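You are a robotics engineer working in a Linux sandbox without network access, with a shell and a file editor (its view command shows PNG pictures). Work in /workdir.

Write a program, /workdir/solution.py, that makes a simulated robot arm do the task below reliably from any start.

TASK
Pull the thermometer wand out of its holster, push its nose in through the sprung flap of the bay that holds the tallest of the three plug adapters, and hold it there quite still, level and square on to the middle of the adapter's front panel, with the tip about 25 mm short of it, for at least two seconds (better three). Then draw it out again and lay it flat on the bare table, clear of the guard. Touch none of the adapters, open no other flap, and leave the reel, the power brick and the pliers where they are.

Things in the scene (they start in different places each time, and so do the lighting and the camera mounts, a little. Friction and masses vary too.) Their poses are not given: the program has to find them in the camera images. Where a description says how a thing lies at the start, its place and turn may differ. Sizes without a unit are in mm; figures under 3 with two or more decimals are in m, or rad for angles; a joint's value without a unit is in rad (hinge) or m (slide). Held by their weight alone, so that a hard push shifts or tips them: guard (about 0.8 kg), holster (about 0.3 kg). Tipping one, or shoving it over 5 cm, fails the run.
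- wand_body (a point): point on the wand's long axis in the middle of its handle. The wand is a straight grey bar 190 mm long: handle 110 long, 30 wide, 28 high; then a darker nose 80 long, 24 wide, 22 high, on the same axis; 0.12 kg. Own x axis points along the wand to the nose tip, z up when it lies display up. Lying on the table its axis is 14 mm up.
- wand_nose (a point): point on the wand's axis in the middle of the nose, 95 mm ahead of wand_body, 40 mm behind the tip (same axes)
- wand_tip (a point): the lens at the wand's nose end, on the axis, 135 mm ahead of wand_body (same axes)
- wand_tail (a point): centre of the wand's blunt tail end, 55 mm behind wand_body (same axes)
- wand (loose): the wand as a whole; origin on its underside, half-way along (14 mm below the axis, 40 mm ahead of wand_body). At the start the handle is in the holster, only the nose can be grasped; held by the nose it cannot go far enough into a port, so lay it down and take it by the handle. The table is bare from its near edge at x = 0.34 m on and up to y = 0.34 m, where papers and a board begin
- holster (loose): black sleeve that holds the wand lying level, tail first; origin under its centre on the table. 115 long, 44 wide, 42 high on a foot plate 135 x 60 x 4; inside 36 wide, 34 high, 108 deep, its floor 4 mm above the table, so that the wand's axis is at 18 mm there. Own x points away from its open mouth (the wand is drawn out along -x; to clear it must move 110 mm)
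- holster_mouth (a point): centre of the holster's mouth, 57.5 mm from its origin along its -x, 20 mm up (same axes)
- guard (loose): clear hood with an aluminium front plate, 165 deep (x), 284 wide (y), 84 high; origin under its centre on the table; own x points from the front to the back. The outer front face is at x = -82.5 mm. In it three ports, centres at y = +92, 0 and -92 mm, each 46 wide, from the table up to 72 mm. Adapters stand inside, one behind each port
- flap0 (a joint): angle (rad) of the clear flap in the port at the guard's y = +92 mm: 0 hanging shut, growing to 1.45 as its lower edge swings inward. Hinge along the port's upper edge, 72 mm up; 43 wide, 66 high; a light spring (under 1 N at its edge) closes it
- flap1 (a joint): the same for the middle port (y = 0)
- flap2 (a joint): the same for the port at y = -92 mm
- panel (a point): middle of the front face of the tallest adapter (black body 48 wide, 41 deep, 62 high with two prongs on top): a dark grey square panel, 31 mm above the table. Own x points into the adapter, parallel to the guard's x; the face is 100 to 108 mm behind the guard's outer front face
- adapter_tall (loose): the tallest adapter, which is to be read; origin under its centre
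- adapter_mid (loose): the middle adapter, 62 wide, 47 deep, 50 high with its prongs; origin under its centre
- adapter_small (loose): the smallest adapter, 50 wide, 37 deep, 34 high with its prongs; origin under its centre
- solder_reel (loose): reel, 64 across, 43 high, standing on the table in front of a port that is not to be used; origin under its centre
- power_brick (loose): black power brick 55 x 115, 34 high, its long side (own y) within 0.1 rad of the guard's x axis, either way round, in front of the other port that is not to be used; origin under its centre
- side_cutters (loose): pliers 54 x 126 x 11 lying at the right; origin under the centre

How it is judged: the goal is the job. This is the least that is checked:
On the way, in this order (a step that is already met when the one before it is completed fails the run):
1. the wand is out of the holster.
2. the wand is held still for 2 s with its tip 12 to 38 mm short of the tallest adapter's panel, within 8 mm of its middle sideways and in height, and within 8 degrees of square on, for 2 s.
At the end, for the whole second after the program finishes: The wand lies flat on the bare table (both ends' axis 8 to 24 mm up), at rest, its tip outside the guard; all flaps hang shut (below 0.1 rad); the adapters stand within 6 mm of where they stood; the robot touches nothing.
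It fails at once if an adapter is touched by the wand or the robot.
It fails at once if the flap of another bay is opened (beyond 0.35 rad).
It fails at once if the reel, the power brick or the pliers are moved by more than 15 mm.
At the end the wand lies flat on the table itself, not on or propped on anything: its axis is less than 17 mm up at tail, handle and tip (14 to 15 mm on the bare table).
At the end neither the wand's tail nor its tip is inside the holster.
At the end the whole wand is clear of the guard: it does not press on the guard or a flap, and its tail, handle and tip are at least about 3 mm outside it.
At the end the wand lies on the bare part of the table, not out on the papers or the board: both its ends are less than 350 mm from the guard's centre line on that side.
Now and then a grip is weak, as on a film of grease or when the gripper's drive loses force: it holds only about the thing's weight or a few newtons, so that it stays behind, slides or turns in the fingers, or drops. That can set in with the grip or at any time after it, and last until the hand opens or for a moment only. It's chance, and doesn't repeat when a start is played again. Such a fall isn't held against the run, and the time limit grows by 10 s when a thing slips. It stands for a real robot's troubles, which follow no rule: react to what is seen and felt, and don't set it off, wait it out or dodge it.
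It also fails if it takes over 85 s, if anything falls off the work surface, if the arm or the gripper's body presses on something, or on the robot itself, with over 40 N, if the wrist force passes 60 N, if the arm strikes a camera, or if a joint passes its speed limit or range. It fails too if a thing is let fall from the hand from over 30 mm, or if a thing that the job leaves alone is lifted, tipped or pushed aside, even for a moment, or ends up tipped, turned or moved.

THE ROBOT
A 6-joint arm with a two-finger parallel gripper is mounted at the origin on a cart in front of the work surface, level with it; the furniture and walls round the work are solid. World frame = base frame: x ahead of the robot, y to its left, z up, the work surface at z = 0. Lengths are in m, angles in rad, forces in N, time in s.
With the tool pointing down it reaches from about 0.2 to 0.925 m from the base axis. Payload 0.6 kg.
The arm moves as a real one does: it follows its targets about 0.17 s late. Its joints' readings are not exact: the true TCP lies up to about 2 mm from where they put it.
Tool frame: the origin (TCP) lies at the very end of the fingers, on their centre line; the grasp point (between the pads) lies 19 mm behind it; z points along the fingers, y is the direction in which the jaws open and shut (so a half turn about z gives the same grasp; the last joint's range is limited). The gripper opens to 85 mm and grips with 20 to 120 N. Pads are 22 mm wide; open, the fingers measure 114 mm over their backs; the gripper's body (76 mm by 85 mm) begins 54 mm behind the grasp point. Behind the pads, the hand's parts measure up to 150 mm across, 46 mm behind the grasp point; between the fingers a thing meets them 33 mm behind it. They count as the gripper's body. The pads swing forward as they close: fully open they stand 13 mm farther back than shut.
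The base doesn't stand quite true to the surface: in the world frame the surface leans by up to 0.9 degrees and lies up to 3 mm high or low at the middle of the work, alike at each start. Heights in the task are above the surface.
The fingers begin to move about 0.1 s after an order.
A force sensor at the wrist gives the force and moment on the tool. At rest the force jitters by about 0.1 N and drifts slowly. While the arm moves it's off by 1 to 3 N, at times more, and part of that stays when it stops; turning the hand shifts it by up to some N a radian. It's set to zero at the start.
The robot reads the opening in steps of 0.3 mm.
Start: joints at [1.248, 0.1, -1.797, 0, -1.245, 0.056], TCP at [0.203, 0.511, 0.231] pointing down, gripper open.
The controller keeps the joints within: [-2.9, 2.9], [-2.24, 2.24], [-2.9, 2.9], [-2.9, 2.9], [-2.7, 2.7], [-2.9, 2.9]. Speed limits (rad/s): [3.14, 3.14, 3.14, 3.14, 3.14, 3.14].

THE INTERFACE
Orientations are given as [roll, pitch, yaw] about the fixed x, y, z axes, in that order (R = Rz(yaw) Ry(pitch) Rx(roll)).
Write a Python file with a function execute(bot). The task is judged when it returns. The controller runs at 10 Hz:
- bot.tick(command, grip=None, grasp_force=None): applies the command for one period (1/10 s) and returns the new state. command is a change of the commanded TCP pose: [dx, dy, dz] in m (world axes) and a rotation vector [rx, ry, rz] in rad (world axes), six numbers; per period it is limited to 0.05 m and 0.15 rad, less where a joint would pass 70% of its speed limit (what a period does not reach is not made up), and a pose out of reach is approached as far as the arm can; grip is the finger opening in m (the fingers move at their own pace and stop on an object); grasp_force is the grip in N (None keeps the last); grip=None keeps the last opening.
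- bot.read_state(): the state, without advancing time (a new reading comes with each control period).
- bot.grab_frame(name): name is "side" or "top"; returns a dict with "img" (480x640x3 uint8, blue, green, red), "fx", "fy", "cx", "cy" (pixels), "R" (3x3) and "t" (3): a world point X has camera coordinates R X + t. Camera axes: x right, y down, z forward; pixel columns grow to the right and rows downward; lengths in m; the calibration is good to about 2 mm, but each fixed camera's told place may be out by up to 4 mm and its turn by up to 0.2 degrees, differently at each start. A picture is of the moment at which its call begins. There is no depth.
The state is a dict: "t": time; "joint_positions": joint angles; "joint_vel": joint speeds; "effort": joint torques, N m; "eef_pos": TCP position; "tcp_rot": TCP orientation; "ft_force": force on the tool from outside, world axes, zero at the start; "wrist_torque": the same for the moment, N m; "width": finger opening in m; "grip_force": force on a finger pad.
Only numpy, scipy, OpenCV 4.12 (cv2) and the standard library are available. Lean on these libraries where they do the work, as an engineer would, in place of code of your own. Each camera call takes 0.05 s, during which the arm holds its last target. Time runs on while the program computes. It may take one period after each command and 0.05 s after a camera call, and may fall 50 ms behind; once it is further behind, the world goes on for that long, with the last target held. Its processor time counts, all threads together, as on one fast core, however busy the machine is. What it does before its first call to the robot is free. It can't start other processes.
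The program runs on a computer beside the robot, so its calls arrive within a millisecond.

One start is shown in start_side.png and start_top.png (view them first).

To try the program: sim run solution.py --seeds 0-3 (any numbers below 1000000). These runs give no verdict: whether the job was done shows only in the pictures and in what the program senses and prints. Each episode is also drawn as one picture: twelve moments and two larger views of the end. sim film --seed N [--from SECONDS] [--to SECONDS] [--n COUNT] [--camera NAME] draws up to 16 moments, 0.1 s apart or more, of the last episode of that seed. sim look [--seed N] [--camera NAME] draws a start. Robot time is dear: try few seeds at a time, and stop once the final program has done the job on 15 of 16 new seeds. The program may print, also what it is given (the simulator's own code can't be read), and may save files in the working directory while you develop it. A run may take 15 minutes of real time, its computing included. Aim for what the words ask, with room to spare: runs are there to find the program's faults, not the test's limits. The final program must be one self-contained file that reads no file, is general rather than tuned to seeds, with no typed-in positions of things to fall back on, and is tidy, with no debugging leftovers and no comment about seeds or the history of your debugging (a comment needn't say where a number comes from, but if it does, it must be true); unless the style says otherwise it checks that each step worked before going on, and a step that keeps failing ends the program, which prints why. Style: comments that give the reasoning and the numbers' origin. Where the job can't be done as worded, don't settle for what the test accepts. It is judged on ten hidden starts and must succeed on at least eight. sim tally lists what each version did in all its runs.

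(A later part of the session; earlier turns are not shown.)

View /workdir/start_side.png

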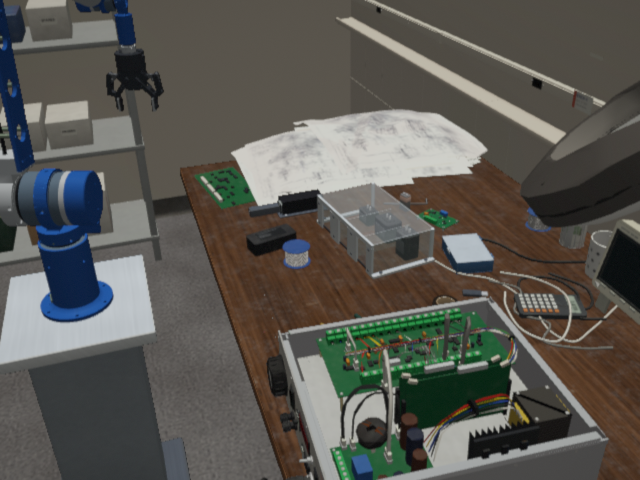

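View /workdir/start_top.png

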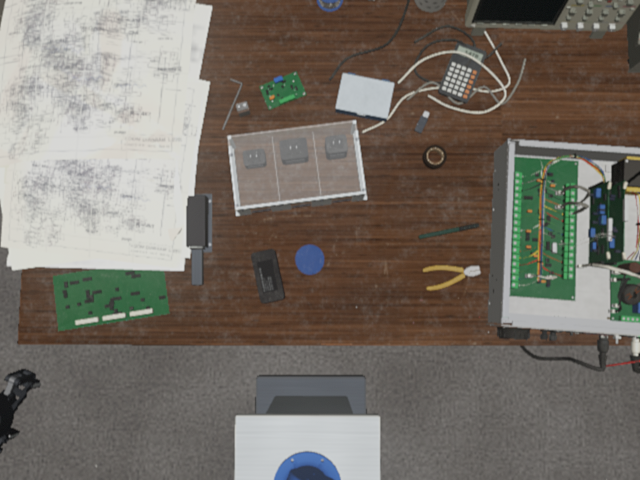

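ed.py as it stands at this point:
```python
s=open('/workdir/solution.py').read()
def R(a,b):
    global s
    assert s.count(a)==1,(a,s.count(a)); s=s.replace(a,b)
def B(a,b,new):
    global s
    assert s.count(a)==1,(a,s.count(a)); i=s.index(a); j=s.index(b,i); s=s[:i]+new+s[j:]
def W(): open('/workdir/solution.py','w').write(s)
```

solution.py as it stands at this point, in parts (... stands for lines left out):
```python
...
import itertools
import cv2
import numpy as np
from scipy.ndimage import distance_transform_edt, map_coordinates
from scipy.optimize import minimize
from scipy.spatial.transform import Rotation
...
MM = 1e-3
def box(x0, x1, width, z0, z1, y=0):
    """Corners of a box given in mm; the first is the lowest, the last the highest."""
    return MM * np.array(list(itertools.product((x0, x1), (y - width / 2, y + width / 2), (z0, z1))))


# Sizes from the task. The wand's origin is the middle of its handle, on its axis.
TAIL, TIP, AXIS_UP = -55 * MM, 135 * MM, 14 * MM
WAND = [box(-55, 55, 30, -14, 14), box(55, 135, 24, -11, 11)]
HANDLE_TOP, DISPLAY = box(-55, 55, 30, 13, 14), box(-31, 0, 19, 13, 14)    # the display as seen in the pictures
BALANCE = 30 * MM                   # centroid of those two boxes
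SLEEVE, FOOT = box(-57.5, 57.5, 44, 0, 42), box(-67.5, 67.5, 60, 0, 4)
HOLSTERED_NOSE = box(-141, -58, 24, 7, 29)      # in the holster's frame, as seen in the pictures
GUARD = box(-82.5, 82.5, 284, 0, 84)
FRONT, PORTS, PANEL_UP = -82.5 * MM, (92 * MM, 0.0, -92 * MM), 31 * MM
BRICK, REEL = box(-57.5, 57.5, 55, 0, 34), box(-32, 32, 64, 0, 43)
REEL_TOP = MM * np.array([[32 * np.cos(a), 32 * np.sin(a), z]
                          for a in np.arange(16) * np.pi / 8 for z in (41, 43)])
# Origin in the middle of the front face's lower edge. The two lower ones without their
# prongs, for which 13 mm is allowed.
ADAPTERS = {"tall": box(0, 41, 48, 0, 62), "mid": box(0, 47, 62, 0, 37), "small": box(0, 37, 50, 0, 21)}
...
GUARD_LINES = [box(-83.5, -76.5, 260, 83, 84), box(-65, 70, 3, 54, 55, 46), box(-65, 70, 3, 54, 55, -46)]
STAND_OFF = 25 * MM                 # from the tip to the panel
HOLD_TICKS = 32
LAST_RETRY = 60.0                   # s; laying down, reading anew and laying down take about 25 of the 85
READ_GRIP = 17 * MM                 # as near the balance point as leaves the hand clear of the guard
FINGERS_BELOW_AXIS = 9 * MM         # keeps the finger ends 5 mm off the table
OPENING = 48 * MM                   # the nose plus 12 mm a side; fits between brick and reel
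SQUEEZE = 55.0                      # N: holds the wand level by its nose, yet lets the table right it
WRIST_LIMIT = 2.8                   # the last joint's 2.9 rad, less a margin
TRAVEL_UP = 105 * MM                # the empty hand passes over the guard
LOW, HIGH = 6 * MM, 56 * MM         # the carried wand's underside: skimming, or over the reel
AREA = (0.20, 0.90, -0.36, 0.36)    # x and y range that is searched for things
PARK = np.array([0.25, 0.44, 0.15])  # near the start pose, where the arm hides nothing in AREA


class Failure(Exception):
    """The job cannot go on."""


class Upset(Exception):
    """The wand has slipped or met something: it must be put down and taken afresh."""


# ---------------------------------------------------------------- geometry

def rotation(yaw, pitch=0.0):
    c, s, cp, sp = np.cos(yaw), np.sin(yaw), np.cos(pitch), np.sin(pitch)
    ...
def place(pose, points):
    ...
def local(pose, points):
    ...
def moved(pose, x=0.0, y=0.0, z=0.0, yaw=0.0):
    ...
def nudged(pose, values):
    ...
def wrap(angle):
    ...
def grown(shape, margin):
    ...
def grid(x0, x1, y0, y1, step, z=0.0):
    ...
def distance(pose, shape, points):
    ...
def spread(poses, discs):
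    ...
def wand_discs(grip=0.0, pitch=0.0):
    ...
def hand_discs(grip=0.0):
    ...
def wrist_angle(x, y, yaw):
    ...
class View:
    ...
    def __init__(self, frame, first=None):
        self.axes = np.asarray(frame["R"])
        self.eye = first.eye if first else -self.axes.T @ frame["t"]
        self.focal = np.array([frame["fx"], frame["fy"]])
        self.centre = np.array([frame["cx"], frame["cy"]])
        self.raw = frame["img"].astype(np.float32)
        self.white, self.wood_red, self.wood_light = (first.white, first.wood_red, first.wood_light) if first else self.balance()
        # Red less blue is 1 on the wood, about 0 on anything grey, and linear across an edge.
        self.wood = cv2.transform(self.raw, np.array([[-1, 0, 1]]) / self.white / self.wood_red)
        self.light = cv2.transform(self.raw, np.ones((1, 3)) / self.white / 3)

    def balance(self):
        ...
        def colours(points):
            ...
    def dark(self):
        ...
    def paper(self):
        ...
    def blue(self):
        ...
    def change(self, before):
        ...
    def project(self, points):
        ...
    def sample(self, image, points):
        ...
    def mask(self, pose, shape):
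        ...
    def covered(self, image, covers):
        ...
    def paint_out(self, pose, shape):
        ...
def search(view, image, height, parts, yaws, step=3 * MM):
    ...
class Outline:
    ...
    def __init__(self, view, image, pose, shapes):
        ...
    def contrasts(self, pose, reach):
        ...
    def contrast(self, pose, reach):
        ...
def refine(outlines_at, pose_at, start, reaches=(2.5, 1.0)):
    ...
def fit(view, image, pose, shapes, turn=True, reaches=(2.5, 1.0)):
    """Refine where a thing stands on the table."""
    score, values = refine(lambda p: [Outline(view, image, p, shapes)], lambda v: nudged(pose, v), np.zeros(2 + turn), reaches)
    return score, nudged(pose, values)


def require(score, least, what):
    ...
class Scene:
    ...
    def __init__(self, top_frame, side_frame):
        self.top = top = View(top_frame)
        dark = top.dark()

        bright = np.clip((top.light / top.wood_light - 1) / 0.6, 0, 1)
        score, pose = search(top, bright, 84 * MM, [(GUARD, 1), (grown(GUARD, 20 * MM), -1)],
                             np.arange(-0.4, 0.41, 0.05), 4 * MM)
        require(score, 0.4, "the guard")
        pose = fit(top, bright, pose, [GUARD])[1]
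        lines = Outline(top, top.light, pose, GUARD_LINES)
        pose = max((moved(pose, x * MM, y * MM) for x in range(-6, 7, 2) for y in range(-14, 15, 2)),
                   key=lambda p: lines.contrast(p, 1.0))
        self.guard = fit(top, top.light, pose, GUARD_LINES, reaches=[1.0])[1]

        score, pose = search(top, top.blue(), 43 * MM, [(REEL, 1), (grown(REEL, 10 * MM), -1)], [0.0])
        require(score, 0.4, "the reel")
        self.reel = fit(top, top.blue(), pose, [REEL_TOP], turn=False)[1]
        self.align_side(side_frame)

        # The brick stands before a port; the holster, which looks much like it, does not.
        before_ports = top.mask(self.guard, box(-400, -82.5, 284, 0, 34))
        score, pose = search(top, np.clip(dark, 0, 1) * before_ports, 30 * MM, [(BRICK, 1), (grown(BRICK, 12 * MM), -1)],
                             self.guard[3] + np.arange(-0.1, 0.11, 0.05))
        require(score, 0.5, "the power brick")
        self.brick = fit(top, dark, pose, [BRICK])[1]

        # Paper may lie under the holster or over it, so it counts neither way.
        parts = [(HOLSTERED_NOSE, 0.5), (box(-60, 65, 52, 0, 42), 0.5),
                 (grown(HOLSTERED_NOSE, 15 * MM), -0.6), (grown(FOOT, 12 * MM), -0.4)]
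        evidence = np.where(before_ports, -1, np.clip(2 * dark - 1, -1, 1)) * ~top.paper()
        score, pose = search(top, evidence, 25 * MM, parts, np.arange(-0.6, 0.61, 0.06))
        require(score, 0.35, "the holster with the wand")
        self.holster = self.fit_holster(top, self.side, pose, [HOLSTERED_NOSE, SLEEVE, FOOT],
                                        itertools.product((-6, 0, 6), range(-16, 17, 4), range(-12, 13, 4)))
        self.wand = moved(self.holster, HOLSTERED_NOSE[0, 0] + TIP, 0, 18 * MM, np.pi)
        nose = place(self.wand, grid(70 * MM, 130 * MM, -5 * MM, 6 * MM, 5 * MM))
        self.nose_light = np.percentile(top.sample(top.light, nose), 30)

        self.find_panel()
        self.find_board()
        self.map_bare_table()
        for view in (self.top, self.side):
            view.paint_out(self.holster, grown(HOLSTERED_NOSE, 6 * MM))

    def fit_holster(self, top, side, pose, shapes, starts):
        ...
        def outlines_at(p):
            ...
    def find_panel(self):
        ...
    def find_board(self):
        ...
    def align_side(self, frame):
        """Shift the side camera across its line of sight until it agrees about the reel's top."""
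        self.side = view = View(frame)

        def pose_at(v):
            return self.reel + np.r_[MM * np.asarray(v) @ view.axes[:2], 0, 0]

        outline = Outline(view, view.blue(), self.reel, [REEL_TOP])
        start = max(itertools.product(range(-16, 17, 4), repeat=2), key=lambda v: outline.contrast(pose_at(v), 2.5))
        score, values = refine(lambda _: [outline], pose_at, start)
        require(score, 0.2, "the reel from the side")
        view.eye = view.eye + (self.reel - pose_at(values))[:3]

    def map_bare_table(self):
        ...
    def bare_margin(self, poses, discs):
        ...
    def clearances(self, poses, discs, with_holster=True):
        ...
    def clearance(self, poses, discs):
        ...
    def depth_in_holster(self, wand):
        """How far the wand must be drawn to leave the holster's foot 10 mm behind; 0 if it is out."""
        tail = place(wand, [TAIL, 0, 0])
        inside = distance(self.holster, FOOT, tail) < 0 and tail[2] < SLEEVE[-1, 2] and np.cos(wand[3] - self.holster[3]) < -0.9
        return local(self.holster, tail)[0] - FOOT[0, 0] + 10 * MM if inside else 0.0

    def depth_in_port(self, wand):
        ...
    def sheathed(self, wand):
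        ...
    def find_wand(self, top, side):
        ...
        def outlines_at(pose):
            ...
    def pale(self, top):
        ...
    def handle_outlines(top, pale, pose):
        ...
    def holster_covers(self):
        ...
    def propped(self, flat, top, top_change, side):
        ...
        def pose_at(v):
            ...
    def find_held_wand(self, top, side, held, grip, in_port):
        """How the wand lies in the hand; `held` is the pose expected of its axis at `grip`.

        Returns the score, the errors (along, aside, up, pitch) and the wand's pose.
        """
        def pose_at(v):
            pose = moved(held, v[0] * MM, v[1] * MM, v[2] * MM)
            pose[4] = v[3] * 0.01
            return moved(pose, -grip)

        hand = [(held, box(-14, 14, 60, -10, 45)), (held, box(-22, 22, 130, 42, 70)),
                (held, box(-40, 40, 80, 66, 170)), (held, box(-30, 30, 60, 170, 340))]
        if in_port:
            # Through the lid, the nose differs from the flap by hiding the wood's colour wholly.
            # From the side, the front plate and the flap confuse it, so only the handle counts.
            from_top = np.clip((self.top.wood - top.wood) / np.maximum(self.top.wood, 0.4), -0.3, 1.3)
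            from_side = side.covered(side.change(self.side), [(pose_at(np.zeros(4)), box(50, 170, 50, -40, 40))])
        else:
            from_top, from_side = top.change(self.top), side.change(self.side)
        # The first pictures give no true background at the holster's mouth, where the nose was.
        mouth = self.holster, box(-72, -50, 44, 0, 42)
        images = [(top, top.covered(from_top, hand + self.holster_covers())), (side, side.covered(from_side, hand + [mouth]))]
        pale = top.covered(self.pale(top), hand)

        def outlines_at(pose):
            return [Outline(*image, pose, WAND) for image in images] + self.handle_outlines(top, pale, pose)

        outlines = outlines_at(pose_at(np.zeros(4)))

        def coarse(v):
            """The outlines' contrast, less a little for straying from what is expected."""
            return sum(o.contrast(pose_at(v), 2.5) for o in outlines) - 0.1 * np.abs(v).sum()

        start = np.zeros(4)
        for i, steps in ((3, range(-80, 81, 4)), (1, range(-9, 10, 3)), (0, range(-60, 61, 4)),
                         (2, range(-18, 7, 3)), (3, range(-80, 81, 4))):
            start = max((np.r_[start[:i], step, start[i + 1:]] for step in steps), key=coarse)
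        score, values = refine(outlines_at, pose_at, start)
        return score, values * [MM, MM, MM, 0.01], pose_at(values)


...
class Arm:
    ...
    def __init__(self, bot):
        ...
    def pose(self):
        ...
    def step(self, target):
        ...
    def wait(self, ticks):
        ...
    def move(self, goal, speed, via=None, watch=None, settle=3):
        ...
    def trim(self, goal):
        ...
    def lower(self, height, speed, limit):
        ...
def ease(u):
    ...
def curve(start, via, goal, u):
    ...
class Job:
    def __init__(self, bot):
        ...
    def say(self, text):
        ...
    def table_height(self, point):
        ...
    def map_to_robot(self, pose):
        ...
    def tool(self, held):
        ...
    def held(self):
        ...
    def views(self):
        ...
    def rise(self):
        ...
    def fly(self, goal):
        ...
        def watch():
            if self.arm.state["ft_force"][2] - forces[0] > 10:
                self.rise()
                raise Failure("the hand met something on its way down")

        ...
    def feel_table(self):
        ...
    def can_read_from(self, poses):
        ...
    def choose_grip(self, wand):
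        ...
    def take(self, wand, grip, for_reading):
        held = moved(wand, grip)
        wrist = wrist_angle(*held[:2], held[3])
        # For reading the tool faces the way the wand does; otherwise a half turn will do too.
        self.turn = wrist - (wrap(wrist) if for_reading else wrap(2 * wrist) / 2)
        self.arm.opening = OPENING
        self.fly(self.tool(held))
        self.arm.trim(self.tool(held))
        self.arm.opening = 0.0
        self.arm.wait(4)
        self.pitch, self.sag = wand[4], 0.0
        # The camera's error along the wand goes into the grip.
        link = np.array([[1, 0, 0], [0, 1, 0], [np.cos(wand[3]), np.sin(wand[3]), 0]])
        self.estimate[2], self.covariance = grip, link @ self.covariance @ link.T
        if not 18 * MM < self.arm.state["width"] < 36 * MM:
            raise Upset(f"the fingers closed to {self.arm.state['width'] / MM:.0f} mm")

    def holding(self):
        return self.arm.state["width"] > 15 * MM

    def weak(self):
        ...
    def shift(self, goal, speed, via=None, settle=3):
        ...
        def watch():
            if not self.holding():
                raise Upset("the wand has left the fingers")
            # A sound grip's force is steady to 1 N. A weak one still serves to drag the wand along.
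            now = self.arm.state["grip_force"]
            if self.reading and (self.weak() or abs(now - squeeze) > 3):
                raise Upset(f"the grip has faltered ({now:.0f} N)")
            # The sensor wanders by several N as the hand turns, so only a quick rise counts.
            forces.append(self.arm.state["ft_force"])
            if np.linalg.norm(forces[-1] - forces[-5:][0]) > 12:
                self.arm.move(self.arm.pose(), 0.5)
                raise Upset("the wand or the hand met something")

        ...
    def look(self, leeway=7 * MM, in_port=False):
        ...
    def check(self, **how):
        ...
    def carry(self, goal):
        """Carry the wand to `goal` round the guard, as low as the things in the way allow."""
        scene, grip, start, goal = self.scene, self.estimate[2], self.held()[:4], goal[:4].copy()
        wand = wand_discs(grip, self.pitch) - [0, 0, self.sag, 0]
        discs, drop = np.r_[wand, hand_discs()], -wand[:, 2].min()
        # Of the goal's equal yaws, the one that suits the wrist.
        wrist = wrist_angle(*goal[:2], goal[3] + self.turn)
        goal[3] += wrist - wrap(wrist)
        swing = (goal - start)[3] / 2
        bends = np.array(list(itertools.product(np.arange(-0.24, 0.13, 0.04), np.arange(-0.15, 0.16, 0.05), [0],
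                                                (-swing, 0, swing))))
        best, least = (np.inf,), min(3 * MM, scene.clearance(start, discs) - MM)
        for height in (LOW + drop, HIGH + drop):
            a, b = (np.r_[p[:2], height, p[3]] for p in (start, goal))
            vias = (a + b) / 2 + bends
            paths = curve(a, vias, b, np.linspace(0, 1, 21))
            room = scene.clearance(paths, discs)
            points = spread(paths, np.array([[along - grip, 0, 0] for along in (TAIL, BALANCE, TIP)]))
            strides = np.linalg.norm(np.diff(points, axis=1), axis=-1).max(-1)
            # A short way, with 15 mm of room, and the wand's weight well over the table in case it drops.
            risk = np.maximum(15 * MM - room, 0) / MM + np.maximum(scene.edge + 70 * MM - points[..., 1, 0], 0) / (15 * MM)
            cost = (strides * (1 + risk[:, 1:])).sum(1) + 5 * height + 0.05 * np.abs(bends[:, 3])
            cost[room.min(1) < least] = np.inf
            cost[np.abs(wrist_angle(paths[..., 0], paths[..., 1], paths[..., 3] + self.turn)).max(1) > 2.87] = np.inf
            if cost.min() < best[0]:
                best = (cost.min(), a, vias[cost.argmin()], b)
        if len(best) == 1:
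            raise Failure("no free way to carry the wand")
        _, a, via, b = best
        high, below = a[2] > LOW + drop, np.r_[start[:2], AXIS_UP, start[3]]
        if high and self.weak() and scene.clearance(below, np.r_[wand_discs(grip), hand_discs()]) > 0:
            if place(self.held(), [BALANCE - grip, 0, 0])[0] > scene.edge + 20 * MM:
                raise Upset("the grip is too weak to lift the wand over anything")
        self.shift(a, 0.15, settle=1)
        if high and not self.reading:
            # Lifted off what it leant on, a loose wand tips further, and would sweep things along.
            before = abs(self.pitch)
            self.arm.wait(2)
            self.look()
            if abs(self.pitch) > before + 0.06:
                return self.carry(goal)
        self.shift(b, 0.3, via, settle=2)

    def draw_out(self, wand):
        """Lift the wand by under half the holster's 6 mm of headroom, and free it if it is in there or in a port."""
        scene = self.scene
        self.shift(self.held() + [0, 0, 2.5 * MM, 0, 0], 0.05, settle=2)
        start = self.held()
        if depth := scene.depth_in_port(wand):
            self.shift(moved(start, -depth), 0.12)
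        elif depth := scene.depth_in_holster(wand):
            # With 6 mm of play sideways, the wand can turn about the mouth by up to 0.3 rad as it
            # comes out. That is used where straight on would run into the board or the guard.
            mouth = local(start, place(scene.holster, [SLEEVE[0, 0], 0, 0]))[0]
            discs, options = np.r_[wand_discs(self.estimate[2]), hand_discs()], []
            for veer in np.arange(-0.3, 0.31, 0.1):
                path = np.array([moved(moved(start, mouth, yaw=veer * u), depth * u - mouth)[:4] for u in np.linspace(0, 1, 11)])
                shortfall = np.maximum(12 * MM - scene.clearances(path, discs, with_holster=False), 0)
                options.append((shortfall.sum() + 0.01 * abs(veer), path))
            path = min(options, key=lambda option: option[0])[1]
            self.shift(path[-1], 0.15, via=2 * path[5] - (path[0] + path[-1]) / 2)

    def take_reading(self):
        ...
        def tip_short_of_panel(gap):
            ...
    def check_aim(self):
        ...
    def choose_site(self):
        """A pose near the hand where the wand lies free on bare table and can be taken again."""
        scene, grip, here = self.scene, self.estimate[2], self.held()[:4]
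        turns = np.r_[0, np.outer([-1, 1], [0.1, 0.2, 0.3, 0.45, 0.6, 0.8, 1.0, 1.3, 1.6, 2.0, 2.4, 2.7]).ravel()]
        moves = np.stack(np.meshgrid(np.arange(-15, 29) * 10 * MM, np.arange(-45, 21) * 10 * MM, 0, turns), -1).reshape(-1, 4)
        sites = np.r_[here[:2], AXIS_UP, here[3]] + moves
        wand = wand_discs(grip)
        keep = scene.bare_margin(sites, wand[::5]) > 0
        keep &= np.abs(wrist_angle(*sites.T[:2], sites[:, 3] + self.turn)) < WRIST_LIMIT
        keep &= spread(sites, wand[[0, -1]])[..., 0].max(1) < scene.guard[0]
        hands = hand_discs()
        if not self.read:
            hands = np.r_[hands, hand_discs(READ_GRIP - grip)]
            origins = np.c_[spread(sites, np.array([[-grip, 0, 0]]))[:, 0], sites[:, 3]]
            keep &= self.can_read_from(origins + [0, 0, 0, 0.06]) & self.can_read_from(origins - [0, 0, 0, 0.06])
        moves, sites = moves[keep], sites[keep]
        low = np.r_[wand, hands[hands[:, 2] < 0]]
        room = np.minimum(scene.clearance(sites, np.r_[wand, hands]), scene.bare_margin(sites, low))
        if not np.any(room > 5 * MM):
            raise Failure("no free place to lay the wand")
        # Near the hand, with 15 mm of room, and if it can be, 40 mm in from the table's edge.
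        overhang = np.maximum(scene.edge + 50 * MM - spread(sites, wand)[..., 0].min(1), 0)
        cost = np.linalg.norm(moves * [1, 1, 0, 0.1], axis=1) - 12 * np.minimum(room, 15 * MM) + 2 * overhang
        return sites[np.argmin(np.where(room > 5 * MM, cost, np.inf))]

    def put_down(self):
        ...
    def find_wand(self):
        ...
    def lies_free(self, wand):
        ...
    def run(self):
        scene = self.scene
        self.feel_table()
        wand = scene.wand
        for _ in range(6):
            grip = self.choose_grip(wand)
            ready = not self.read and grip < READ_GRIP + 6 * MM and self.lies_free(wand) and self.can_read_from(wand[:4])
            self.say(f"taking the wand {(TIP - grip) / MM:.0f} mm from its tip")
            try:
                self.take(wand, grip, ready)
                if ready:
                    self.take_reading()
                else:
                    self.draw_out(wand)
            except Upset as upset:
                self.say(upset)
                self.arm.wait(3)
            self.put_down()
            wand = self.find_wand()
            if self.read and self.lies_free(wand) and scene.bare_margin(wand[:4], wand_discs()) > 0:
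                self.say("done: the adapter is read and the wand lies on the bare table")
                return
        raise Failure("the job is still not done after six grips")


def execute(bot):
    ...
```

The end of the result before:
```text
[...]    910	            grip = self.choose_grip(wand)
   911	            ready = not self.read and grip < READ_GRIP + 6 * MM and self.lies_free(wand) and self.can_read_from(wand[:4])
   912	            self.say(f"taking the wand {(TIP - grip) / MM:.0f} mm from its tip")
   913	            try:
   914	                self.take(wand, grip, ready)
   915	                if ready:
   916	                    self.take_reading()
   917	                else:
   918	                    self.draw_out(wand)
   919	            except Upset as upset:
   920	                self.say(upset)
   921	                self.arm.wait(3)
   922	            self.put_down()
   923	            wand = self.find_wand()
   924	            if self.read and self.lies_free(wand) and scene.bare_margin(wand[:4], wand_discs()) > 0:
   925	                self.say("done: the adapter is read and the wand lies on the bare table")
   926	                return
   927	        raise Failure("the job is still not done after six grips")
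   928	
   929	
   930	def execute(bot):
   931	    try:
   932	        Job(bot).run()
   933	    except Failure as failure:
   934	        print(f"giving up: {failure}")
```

```bash
cd /workdir; cat > e11.py <<'E'
import ed; from ed import R,B,W
R('class Upset(Exception):\n    """The wand has slipped or met something: it must be put down and taken afresh."""','class Upset(Failure):\n    """The wand has slipped or something was in the way: let go, look, and try afresh."""')
R('raise Failure("the hand met something on its way down")','raise Upset("the hand met something on its way down")')
R('return self.arm.state["width"] > 15 * MM','return self.arm.opening == 0 and self.arm.state["width"] > 15 * MM')
R('''        if not 18 * MM < self.arm.state["width"] < 36 * MM:
''','''        if not 18 * MM < self.arm.state["width"] < 36 * MM:
            self.arm.opening = OPENING
''')
R('''HANDLE_TOP, DISPLAY = box(-55, 55, 30, 13, 14), box(-31, 0, 19, 13, 14)    # the display as seen in the pictures
BALANCE = 30 * MM                   # centroid of those two boxes
''','''BALANCE = 30 * MM                   # centroid of those two boxes
HANDLE_TOP = box(-55, 55, 30, 13, 14)
DISPLAY = box(-31, 0, 19, 13, 14)   # as seen in the pictures
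''')
R('''        self.white, self.wood_red, self.wood_light = (first.white, first.wood_red, first.wood_light) if first else self.balance()
''','''        self.colours = first.colours if first else self.balance()
        self.white, wood_red, self.wood_light = self.colours
''')
R('/ self.wood_red)','/ wood_red)')
R('''    score, values = refine(lambda p: [Outline(view, image, p, shapes)], lambda v: nudged(pose, v), np.zeros(2 + turn), reaches)''','''    score, values = refine(lambda p: [Outline(view, image, p, shapes)], lambda v: nudged(pose, v),
                           np.zeros(2 + turn), reaches)''')
R('''30 * MM, [(BRICK, 1), (grown(BRICK, 12 * MM), -1)],
                             self.guard''','''30 * MM,
                             [(BRICK, 1), (grown(BRICK, 12 * MM), -1)], self.guard''')
R('''repeat=2), key=lambda''','''repeat=2),
                    key=lambda''')
R('''        inside = distance(self.holster, FOOT, tail) < 0 and tail[2] < SLEEVE[-1, 2] and np.cos(wand[3] - self.holster[3]) < -0.9''','''        inside = (distance(self.holster, FOOT, tail) < 0 and tail[2] < SLEEVE[-1, 2]
                  and np.cos(wand[3] - self.holster[3]) < -0.9)''')
R('''self.holster_covers())), (side, side''','''self.holster_covers())),
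                  (side, side''')
R('''            risk = np.maximum(15 * MM - room, 0) / MM + np.maximum(scene.edge + 70 * MM - points[..., 1, 0], 0) / (15 * MM)''','''            risk = (np.maximum(15 * MM - room, 0) + np.maximum(scene.edge + 70 * MM - points[..., 1, 0], 0) / 15) / MM''')
R('''depth * u - mouth)[:4] for u in''','''depth * u - mouth)[:4]
                                 for u in''')
R('''        moves = np.stack(np.meshgrid(np.arange(-15, 29) * 10 * MM, np.arange(-45, 21) * 10 * MM, 0, turns), -1).reshape(-1, 4)''','''        ahead, aside = np.arange(-150, 290, 10) * MM, np.arange(-450, 210, 10) * MM
        moves = np.stack(np.meshgrid(ahead, aside, 0, turns), -1).reshape(-1, 4)''')
R('''            ready = not self.read and grip < READ_GRIP + 6 * MM and self.lies_free(wand) and self.can_read_from(wand[:4])''','''            ready = (not self.read and grip < READ_GRIP + 6 * MM
                     and self.lies_free(wand) and self.can_read_from(wand[:4]))''')
R("steady to 1 N","steady to about 1 N")
W()
E
python3 e11.py; awk 'length>120{print FNR": "length}' solution.py; sed -n 262,692p solution.py
```

```text
385: 122
    return -result.fun, values


def fit(view, image, pose, shapes, turn=True, reaches=(2.5, 1.0)):
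    """Refine where a thing stands on the table."""
    score, values = refine(lambda p: [Outline(view, image, p, shapes)], lambda v: nudged(pose, v),
                           np.zeros(2 + turn), reaches)
    return score, nudged(pose, values)


def require(score, least, what):
    if score < least:
        raise Failure(f"cannot make out {what} (score {score:.2f})")


class Scene:
    """What stands where, from one pair of pictures taken before the arm moves."""

    def __init__(self, top_frame, side_frame):
        self.top = top = View(top_frame)
        dark = top.dark()

        bright = np.clip((top.light / top.wood_light - 1) / 0.6, 0, 1)
        score, pose = search(top, bright, 84 * MM, [(GUARD, 1), (grown(GUARD, 20 * MM), -1)],
                             np.arange(-0.4, 0.41, 0.05), 4 * MM)
        require(score, 0.4, "the guard")
        pose = fit(top, bright, pose, [GUARD])[1]
        lines = Outline(top, top.light, pose, GUARD_LINES)
        pose = max((moved(pose, x * MM, y * MM) for x in range(-6, 7, 2) for y in range(-14, 15, 2)),
                   key=lambda p: lines.contrast(p, 1.0))
        self.guard = fit(top, top.light, pose, GUARD_LINES, reaches=[1.0])[1]

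        score, pose = search(top, top.blue(), 43 * MM, [(REEL, 1), (grown(REEL, 10 * MM), -1)], [0.0])
        require(score, 0.4, "the reel")
        self.reel = fit(top, top.blue(), pose, [REEL_TOP], turn=False)[1]
        self.align_side(side_frame)

        # The brick stands before a port; the holster, which looks much like it, does not.
        before_ports = top.mask(self.guard, box(-400, -82.5, 284, 0, 34))
        score, pose = search(top, np.clip(dark, 0, 1) * before_ports, 30 * MM,
                             [(BRICK, 1), (grown(BRICK, 12 * MM), -1)], self.guard[3] + np.arange(-0.1, 0.11, 0.05))
        require(score, 0.5, "the power brick")
        self.brick = fit(top, dark, pose, [BRICK])[1]

        # Paper may lie under the holster or over it, so it counts neither way.
        parts = [(HOLSTERED_NOSE, 0.5), (box(-60, 65, 52, 0, 42), 0.5),
                 (grown(HOLSTERED_NOSE, 15 * MM), -0.6), (grown(FOOT, 12 * MM), -0.4)]
        evidence = np.where(before_ports, -1, np.clip(2 * dark - 1, -1, 1)) * ~top.paper()
        score, pose = search(top, evidence, 25 * MM, parts, np.arange(-0.6, 0.61, 0.06))
        require(score, 0.35, "the holster with the wand")
        self.holster = self.fit_holster(top, self.side, pose, [HOLSTERED_NOSE, SLEEVE, FOOT],
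                                        itertools.product((-6, 0, 6), range(-16, 17, 4), range(-12, 13, 4)))
        self.wand = moved(self.holster, HOLSTERED_NOSE[0, 0] + TIP, 0, 18 * MM, np.pi)
        nose = place(self.wand, grid(70 * MM, 130 * MM, -5 * MM, 6 * MM, 5 * MM))
        self.nose_light = np.percentile(top.sample(top.light, nose), 30)

        self.find_panel()
        self.find_board()
        self.map_bare_table()
        for view in (self.top, self.side):
            view.paint_out(self.holster, grown(HOLSTERED_NOSE, 6 * MM))

    def fit_holster(self, top, side, pose, shapes, starts):
        """Fit in both views. An edge against paper may be the paper's own, so it counts a fifth."""
        images = []
        for view in (top, side):
            dark = view.covered(np.minimum(view.dark(), 1), [(self.guard, GUARD)])
            images += [(view, np.where(view.paper(), np.float32(np.nan), dark)), (view, dark / 4)]

        def outlines_at(p):
            return [Outline(*image, p, shapes) for image in images]

        outlines = outlines_at(pose)
        start = max(starts, key=lambda v: sum(o.contrast(nudged(pose, v), 2.5) for o in outlines))
        return nudged(pose, refine(outlines_at, lambda v: nudged(pose, v), start)[1])

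    def find_panel(self):
        """Try each adapter's outline in each bay and take the assignment that fits best."""
        fits = {(name, bay): fit(self.top, -self.top.wood, moved(self.guard, FRONT + 104 * MM, y), [shape], turn=False)
                for name, shape in ADAPTERS.items() for bay, y in enumerate(PORTS)}
        order = max(itertools.permutations(ADAPTERS), key=lambda o: sum(fits[n, b][0] for b, n in enumerate(o)))
        bay = order.index("tall")
        self.port = moved(self.guard, FRONT, PORTS[bay], PANEL_UP)
        if min(abs(local(self.port, thing[:3])[1]) for thing in (self.reel, self.brick)) < 46 * MM:
            raise Failure("the reel or the brick stands before the bay taken for the tallest adapter's")
        depth, aside, _ = local(self.port, fits["tall", bay][1][:3])
        if abs(depth - 104 * MM) > 9 * MM or abs(aside) > 9 * MM:
            raise Failure("the tallest adapter is not where the wand can reach it through the port")
        self.panel = moved(self.port, depth, aside)
        print(f"adapters from the left: {', '.join(order)}; panel {depth / MM:.1f} mm in, {aside / MM:+.1f} mm aside")

    def find_board(self):
        """The green circuit board beside the holster; by touch it is about 11 mm high."""
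        cells = grid(0.30, 0.60, 0.15, 0.65, 2 * MM)
        blue, green, red = (self.top.sample(c, cells) for c in cv2.split(self.top.raw / self.top.white))
        _, labels, stats, _ = cv2.connectedComponentsWithStats(np.uint8(green - np.maximum(blue, red) > 0.08))
        require(len(stats) - 1, 1, "the circuit board")
        patch = cells[labels == 1 + stats[1:, cv2.CC_STAT_AREA].argmax()]
        (x, y), (length, width), degrees = cv2.minAreaRect(np.float32(patch[:, :2] / MM))
        self.board = np.array([x * MM, y * MM, 0, np.radians(degrees), 0]), box(-length / 2, length / 2, width, 0, 11)

    def align_side(self, frame):
        """Shift the side camera across its line of sight until it agrees about the reel's top."""
        self.side = view = View(frame)

        def pose_at(v):
            return self.reel + np.r_[MM * np.asarray(v) @ view.axes[:2], 0, 0]

        outline = Outline(view, view.blue(), self.reel, [REEL_TOP])
        start = max(itertools.product(range(-16, 17, 4), repeat=2),
                    key=lambda v: outline.contrast(pose_at(v), 2.5))
        score, values = refine(lambda _: [outline], pose_at, start)
        require(score, 0.2, "the reel from the side")
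        view.eye = view.eye + (self.reel - pose_at(values))[:3]

    def map_bare_table(self):
        """For each cell of AREA, the distance to the nearest that is not bare wood."""
        top, cells = self.top, grid(*AREA, 2 * MM)
        woody = (cv2.blur(top.wood, (3, 3)) > 0.5) & (top.light < 1.6 * top.wood_light)
        # Dust on the wood is smaller than any thing.
        woody = cv2.morphologyEx(woody.astype(np.float32), cv2.MORPH_CLOSE, np.ones((3, 3)))
        bare = top.sample(woody, cells) > 0.5
        self.edge = cells[np.argmax(bare.mean(1) > 0.5), 0, 0]
        bare |= (distance(self.holster, grown(HOLSTERED_NOSE, 10 * MM), cells) < 0) & (top.sample(top.light, cells) < 0.7)
        self.bare = distance_transform_edt(bare) * 2 * MM

    def bare_margin(self, poses, discs):
        """How far the discs stay from everything but bare table."""
        cells = (spread(poses, discs)[..., :2] - [AREA[0], AREA[2]]) / (2 * MM)
        return (map_coordinates(self.bare, np.moveaxis(cells, -1, 0), order=1) - discs[:, 3]).min(-1)

    def clearances(self, poses, discs, with_holster=True):
        """How far the discs stay beside or above each of the things that stand on the table."""
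        solids = [(self.guard, GUARD), (self.brick, BRICK), (self.reel, REEL), self.board]
        solids += [(self.holster, SLEEVE), (self.holster, FOOT)] * with_holster
        points = spread(poses, discs)
        return np.array([np.maximum(distance(pose, shape, points) - discs[:, 3], points[..., 2] - shape[-1, 2]).min(-1)
                         for pose, shape in solids])

    def clearance(self, poses, discs):
        return self.clearances(poses, discs).min(0)

    def depth_in_holster(self, wand):
        """How far the wand must be drawn to leave the holster's foot 10 mm behind; 0 if it is out."""
        tail = place(wand, [TAIL, 0, 0])
        inside = (distance(self.holster, FOOT, tail) < 0 and tail[2] < SLEEVE[-1, 2]
                  and np.cos(wand[3] - self.holster[3]) < -0.9)
        return local(self.holster, tail)[0] - FOOT[0, 0] + 10 * MM if inside else 0.0

    def depth_in_port(self, wand):
        """How far the wand must be drawn back to leave the guard 25 mm ahead; 0 if it is out."""
        tip = place(wand, [TIP, 0, 0])
        inside = distance(self.guard, GUARD, tip) < 3 * MM and np.cos(wand[3] - self.guard[3]) > 0.7
        return local(self.guard, tip)[0] - FRONT + 25 * MM if inside else 0.0

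    def sheathed(self, wand):
        return self.depth_in_holster(wand) > 0 or self.depth_in_port(wand) > 0

    def find_wand(self, top, side):
        """The wand's pose wherever it lies, with the arm parked."""
        self.holster = self.fit_holster(top, side, self.holster, [SLEEVE, FOOT], [(0, 0, 0)])
        change, covers = top.change(self.top), [(self.guard, GUARD)] + self.holster_covers()
        floor = np.zeros(5), box(0, self.edge / MM, 2000, 0, 0)
        bar = box(-95, 95, 27, 0, 28)
        score, middle = search(top, np.nan_to_num(2 * top.covered(change, covers + [floor]) - 1), 20 * MM,
                               [(bar, 1), (grown(bar, 10 * MM), -0.7)], np.arange(0, np.pi, 0.08))
        require(score, 0.35, "the wand")

        # Part of the bar may be hidden, so try both directions and a range of places along it.
        change, pale = top.covered(change, covers), top.covered(self.pale(top), covers[:2])

        def outlines_at(pose):
            return [Outline(top, change, pose, WAND)] + self.handle_outlines(top, pale, pose)

        options = []
        for turn in (0, np.pi):
            pose = moved(moved(middle, yaw=turn), -40 * MM, 0, AXIS_UP)
            outlines = outlines_at(pose)
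            for along in range(-100, 101, 4):
                option = moved(pose, along * MM)
                options.append((sum(o.contrast(option, 2.0) for o in outlines), option))
        rough = max(options, key=lambda option: option[0])[1]
        pose = nudged(rough, refine(outlines_at, lambda v: nudged(rough, v), np.zeros(3))[1])
        if self.sheathed(pose) or self.clearance(pose[:4], wand_discs()) > 0:
            return pose
        return self.propped(pose, top, change, side)

    def pale(self, top):
        """1 on the handle, which from above is at least 1.3 times as light as the nose; 0 on nose and wood."""
        return np.clip((top.light / self.nose_light - 1.05) / 0.3, 0, 1)

    @staticmethod
    def handle_outlines(top, pale, pose):
        return [Outline(top, pale, pose, [HANDLE_TOP]), Outline(top, -pale, pose, [DISPLAY])]

    def holster_covers(self):
        return [(self.holster, grown(SLEEVE, 3 * MM)), (self.holster, grown(FOOT, 3 * MM))]

    def propped(self, flat, top, top_change, side):
        """A wand that overlaps another thing may lean on it: the side view tells height and pitch."""
        def pose_at(v):
            rise = v[2] * MM
            sight = (top.eye - flat[:3]) / (top.eye[2] - flat[2])
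            return moved(flat, v[0] * MM, v[1] * MM) + np.r_[rise * sight, 0, v[3] * 0.01]

        images = [(top, top_change), (side, side.change(self.side))]
        outline = Outline(*images[1], flat, WAND)
        start = max(itertools.product([0], [0], range(0, 61, 4), range(-44, 45, 4)),
                    key=lambda v: outline.contrast(pose_at(v), 2.5))
        return pose_at(refine(lambda p: [Outline(*image, p, WAND) for image in images], pose_at, start)[1])

    def find_held_wand(self, top, side, held, grip, in_port):
        """How the wand lies in the hand; `held` is the pose expected of its axis at `grip`.

        Returns the score, the errors (along, aside, up, pitch) and the wand's pose.
        """
        def pose_at(v):
            pose = moved(held, v[0] * MM, v[1] * MM, v[2] * MM)
            pose[4] = v[3] * 0.01
            return moved(pose, -grip)

        hand = [(held, box(-14, 14, 60, -10, 45)), (held, box(-22, 22, 130, 42, 70)),
                (held, box(-40, 40, 80, 66, 170)), (held, box(-30, 30, 60, 170, 340))]
        if in_port:
            # Through the lid, the nose differs from the flap by hiding the wood's colour wholly.
            # From the side, the front plate and the flap confuse it, so only the handle counts.
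            from_top = np.clip((self.top.wood - top.wood) / np.maximum(self.top.wood, 0.4), -0.3, 1.3)
            from_side = side.covered(side.change(self.side), [(pose_at(np.zeros(4)), box(50, 170, 50, -40, 40))])
        else:
            from_top, from_side = top.change(self.top), side.change(self.side)
        # The first pictures give no true background at the holster's mouth, where the nose was.
        mouth = self.holster, box(-72, -50, 44, 0, 42)
        images = [(top, top.covered(from_top, hand + self.holster_covers())),
                  (side, side.covered(from_side, hand + [mouth]))]
        pale = top.covered(self.pale(top), hand)

        def outlines_at(pose):
            return [Outline(*image, pose, WAND) for image in images] + self.handle_outlines(top, pale, pose)

        outlines = outlines_at(pose_at(np.zeros(4)))

        def coarse(v):
            """The outlines' contrast, less a little for straying from what is expected."""
            return sum(o.contrast(pose_at(v), 2.5) for o in outlines) - 0.1 * np.abs(v).sum()

        start = np.zeros(4)
        for i, steps in ((3, range(-80, 81, 4)), (1, range(-9, 10, 3)), (0, range(-60, 61, 4)),
                         (2, range(-18, 7, 3)), (3, range(-80, 81, 4))):
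            start = max((np.r_[start[:i], step, start[i + 1:]] for step in steps), key=coarse)
        score, values = refine(outlines_at, pose_at, start)
        return score, values * [MM, MM, MM, 0.01], pose_at(values)


# ---------------------------------------------------------------- the arm

class Arm:
    """Moves of the downward tool; a target is [x, y, z, yaw] in the robot's frame."""

    def __init__(self, bot):
        self.bot = bot
        self.state = bot.read_state()
        self.target = np.r_[self.state["eef_pos"], self.state["tcp_rot"][2]]
        self.attitude = Rotation.from_euler("xyz", self.state["tcp_rot"])
        self.opening = None

    def pose(self):
        return np.r_[self.state["eef_pos"], self.target[3] + wrap(self.state["tcp_rot"][2] - self.target[3])]

    def step(self, target):
        attitude = Rotation.from_euler("xyz", [np.pi, 0, target[3]])
        command = np.r_[target[:3] - self.target[:3], (attitude * self.attitude.inv()).as_rotvec()]
        self.state = self.bot.tick(command, grip=self.opening, grasp_force=SQUEEZE)
        self.target, self.attitude = np.array(target), attitude

    def wait(self, ticks):
        for _ in range(ticks):
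            self.step(self.target)

    def move(self, goal, speed, via=None, watch=None, settle=3):
        """Ease along a parabola drawn towards `via`, at no more than `speed` and 2 m/s^2."""
        start, goal = self.target, np.asarray(goal, float)
        via = (start + goal) / 2 if via is None else via
        path = curve(start, via, goal, ease(np.linspace(0, 1, 21)))
        slopes = 20 * np.abs(np.diff(np.c_[path, wrist_angle(*path.T[[0, 1, 3]])], axis=0))
        peak = np.linalg.norm(slopes[:, :3], axis=1).max()
        # The controller drops whatever exceeds 1.5 rad/s of the tool or 2.2 rad/s of a joint.
        seconds = max(peak / speed, np.sqrt(2 * peak), slopes[:, 3].max() / 1.42, slopes[:, 4].max() / 1.9, 0.1)
        ticks = int(np.ceil(10 * seconds))
        for target in list(curve(start, via, goal, ease(np.arange(1, ticks + 1) / ticks))) + [goal] * settle:
            self.step(target)
            if watch:
                watch()

    def trim(self, goal):
        """Make up the millimetre by which the arm settles off its target."""
        self.move(self.target + goal - self.pose(), 0.05)

    def lower(self, height, speed, limit):
        """Go down to `height` unless the force rises by `limit` first; True if it did."""
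        rest = self.state["ft_force"][2]
        while self.target[2] > height:
            self.step(self.target - [0, 0, min(speed / 10, self.target[2] - height + 1e-6), 0])
            if self.state["ft_force"][2] - rest > limit:
                # Stop where the tool is. The arm lags, so a true contact is still felt a tick later.
                self.step(np.r_[self.target[:2], self.pose()[2], self.target[3]])
                if self.state["ft_force"][2] - rest > limit / 2:
                    return True
        return False


def ease(u):
    return u * u * (3 - 2 * u)


def curve(start, via, goal, u):
    u = u[:, None]
    return (1 - u) ** 2 * start + 2 * u * (1 - u) * np.asarray(via)[..., None, :] + u ** 2 * goal


# ---------------------------------------------------------------- the job

class Job:
    def __init__(self, bot):
        self.bot, self.arm = bot, Arm(bot)
        self.scene = Scene(bot.grab_frame("top"), bot.grab_frame("side"))
        self.touches = []
        self.reading = self.read = False        # a reading is under way; one has been made
        # A Kalman filter's state: the map's offset from the robot's frame in x and y, and the
        # point of the wand's axis that is gripped.
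        self.estimate, self.covariance = np.zeros(3), np.diag([4 * MM, 4 * MM, 0]) ** 2
        self.turn = 0.0                 # the tool's yaw less the wand's
        self.pitch = self.sag = 0.0     # of a wand that has slipped in the fingers
        self.seen = self.scene.wand     # the wand at the last look
        self.tail_up = 0.0              # the tail's height error at the last good look

    def say(self, text):
        print(f"{self.arm.state['t']:5.1f} s  {text}")

    # The hand's place is told as the map pose [x, y, z, yaw] of the wand's axis between the pads.

    def table_height(self, point):
        if len(self.touches) < 2:
            return self.touches[0][2] if self.touches else 0.0
        a, b = self.touches
        span = (b - a)[:2]
        return a[2] + (b - a)[2] * np.clip((point[:2] - a[:2]) @ span / (span @ span), -0.5, 1.5)

    def map_to_robot(self, pose):
        return np.r_[-self.estimate[:2], self.table_height(pose) - FINGERS_BELOW_AXIS, self.turn]

    def tool(self, held):
        return held[:4] + self.map_to_robot(held)

    def held(self):
        pose = self.arm.pose()
        return np.r_[pose - self.map_to_robot(pose), 0]

    def views(self):
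        top, side = self.bot.grab_frame("top"), self.bot.grab_frame("side")
        return View(top, self.scene.top), View(side, self.scene.side)

    def rise(self):
        """Lift the empty hand to where it may travel."""
        if self.arm.target[2] < TRAVEL_UP:
            self.arm.move(np.r_[self.arm.target[:2], TRAVEL_UP, self.arm.target[3]], 0.3, settle=0)

    def fly(self, goal):
        """Take the empty hand over everything and straight down to `goal`."""
        self.rise()
        self.arm.move(np.r_[goal[:2], TRAVEL_UP, goal[3]], 0.45, settle=1)
        forces = [self.arm.state["ft_force"][2]]

        def watch():
            if self.arm.state["ft_force"][2] - forces[0] > 10:
                self.rise()
                raise Upset("the hand met something on its way down")

        self.arm.move(goal, 0.2, watch=watch)

    def feel_table(self):
        """Touch the table before the port and before the holster: it may be 7 mm off z = 0."""
        scene = self.scene
        self.arm.opening = 0.0
        for wish in (moved(scene.port, -75 * MM), moved(scene.wand, TIP + 30 * MM)):
            spots = grid(-0.08, 0.081, -0.08, 0.081, 0.01).reshape(-1, 3) + [*wish[:2], AXIS_UP]
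            spots = np.c_[spots, np.full(len(spots), wish[3] % np.pi - np.pi * (wish[3] % np.pi > np.pi / 2))]
            room = np.minimum(scene.clearance(spots, hand_discs()), scene.bare_margin(spots, hand_discs()[:2]))
            spot = spots[np.argmin(np.linalg.norm(spots[:, :2] - wish[:2], axis=1) - 10 * np.minimum(room, 15 * MM))]
            self.fly(np.r_[spot[:2], self.table_height(spot) + 7 * MM, spot[3]])
            # At 7 mm/s the arm's lag adds under 20 N before it stops (it yields about 10 N a mm).
            if not self.arm.lower(-12 * MM, 7 * MM, 2.5):
                raise Failure("felt no table")
            self.touches.append(self.arm.pose()[:3])
        self.say("table at " + " and ".join(f"{p[2] / MM:+.1f}" for p in self.touches) + " mm")

    def can_read_from(self, poses):
        """Whether wands lying at these poses can be taken by the handle and turned to the port."""
        x, y, _ = np.moveaxis(spread(poses, np.array([[READ_GRIP, 0, 0]]))[..., 0, :], -1, 0)
        return np.abs(wrap(wrist_angle(x, y, poses[..., 3]))) < WRIST_LIMIT

    def choose_grip(self, wand):
        """The point of the axis nearest READ_GRIP where the hand has room."""
        grips = READ_GRIP + np.arange(-11, 19) * 5 * MM
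        grips = grips[np.abs(grips - 55 * MM) > 14 * MM]        # not astride the shoulder
        poses = np.array([moved(wand, g)[:4] for g in grips])
        rooms = self.scene.clearances(poses, hand_discs())
        # Before the camera's error is known the hand needs more room.
        wanted = 15 * MM if wand is self.scene.wand else 3 * MM
        best = np.argmin(np.abs(grips - READ_GRIP) + 100 * np.linalg.norm(np.maximum(wanted - rooms, 0), axis=0))
        # The discs are a few mm larger than the hand.
        if rooms[:, best].min() < -4 * MM:
            raise Failure("no room for the fingers anywhere along the wand")
        return grips[best]

    def take(self, wand, grip, for_reading):
        held = moved(wand, grip)
        wrist = wrist_angle(*held[:2], held[3])
        # For reading the tool faces the way the wand does; otherwise a half turn will do too.
        self.turn = wrist - (wrap(wrist) if for_reading else wrap(2 * wrist) / 2)
        self.arm.opening = OPENING
        self.fly(self.tool(held))
        self.arm.trim(self.tool(held))
        self.arm.opening = 0.0
        self.arm.wait(4)
        self.pitch, self.sag = wand[4], 0.0
        # The camera's error along the wand goes into the grip.
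        link = np.array([[1, 0, 0], [0, 1, 0], [np.cos(wand[3]), np.sin(wand[3]), 0]])
        self.estimate[2], self.covariance = grip, link @ self.covariance @ link.T
        if not 18 * MM < self.arm.state["width"] < 36 * MM:
            self.arm.opening = OPENING
            raise Upset(f"the fingers closed to {self.arm.state['width'] / MM:.0f} mm")
```

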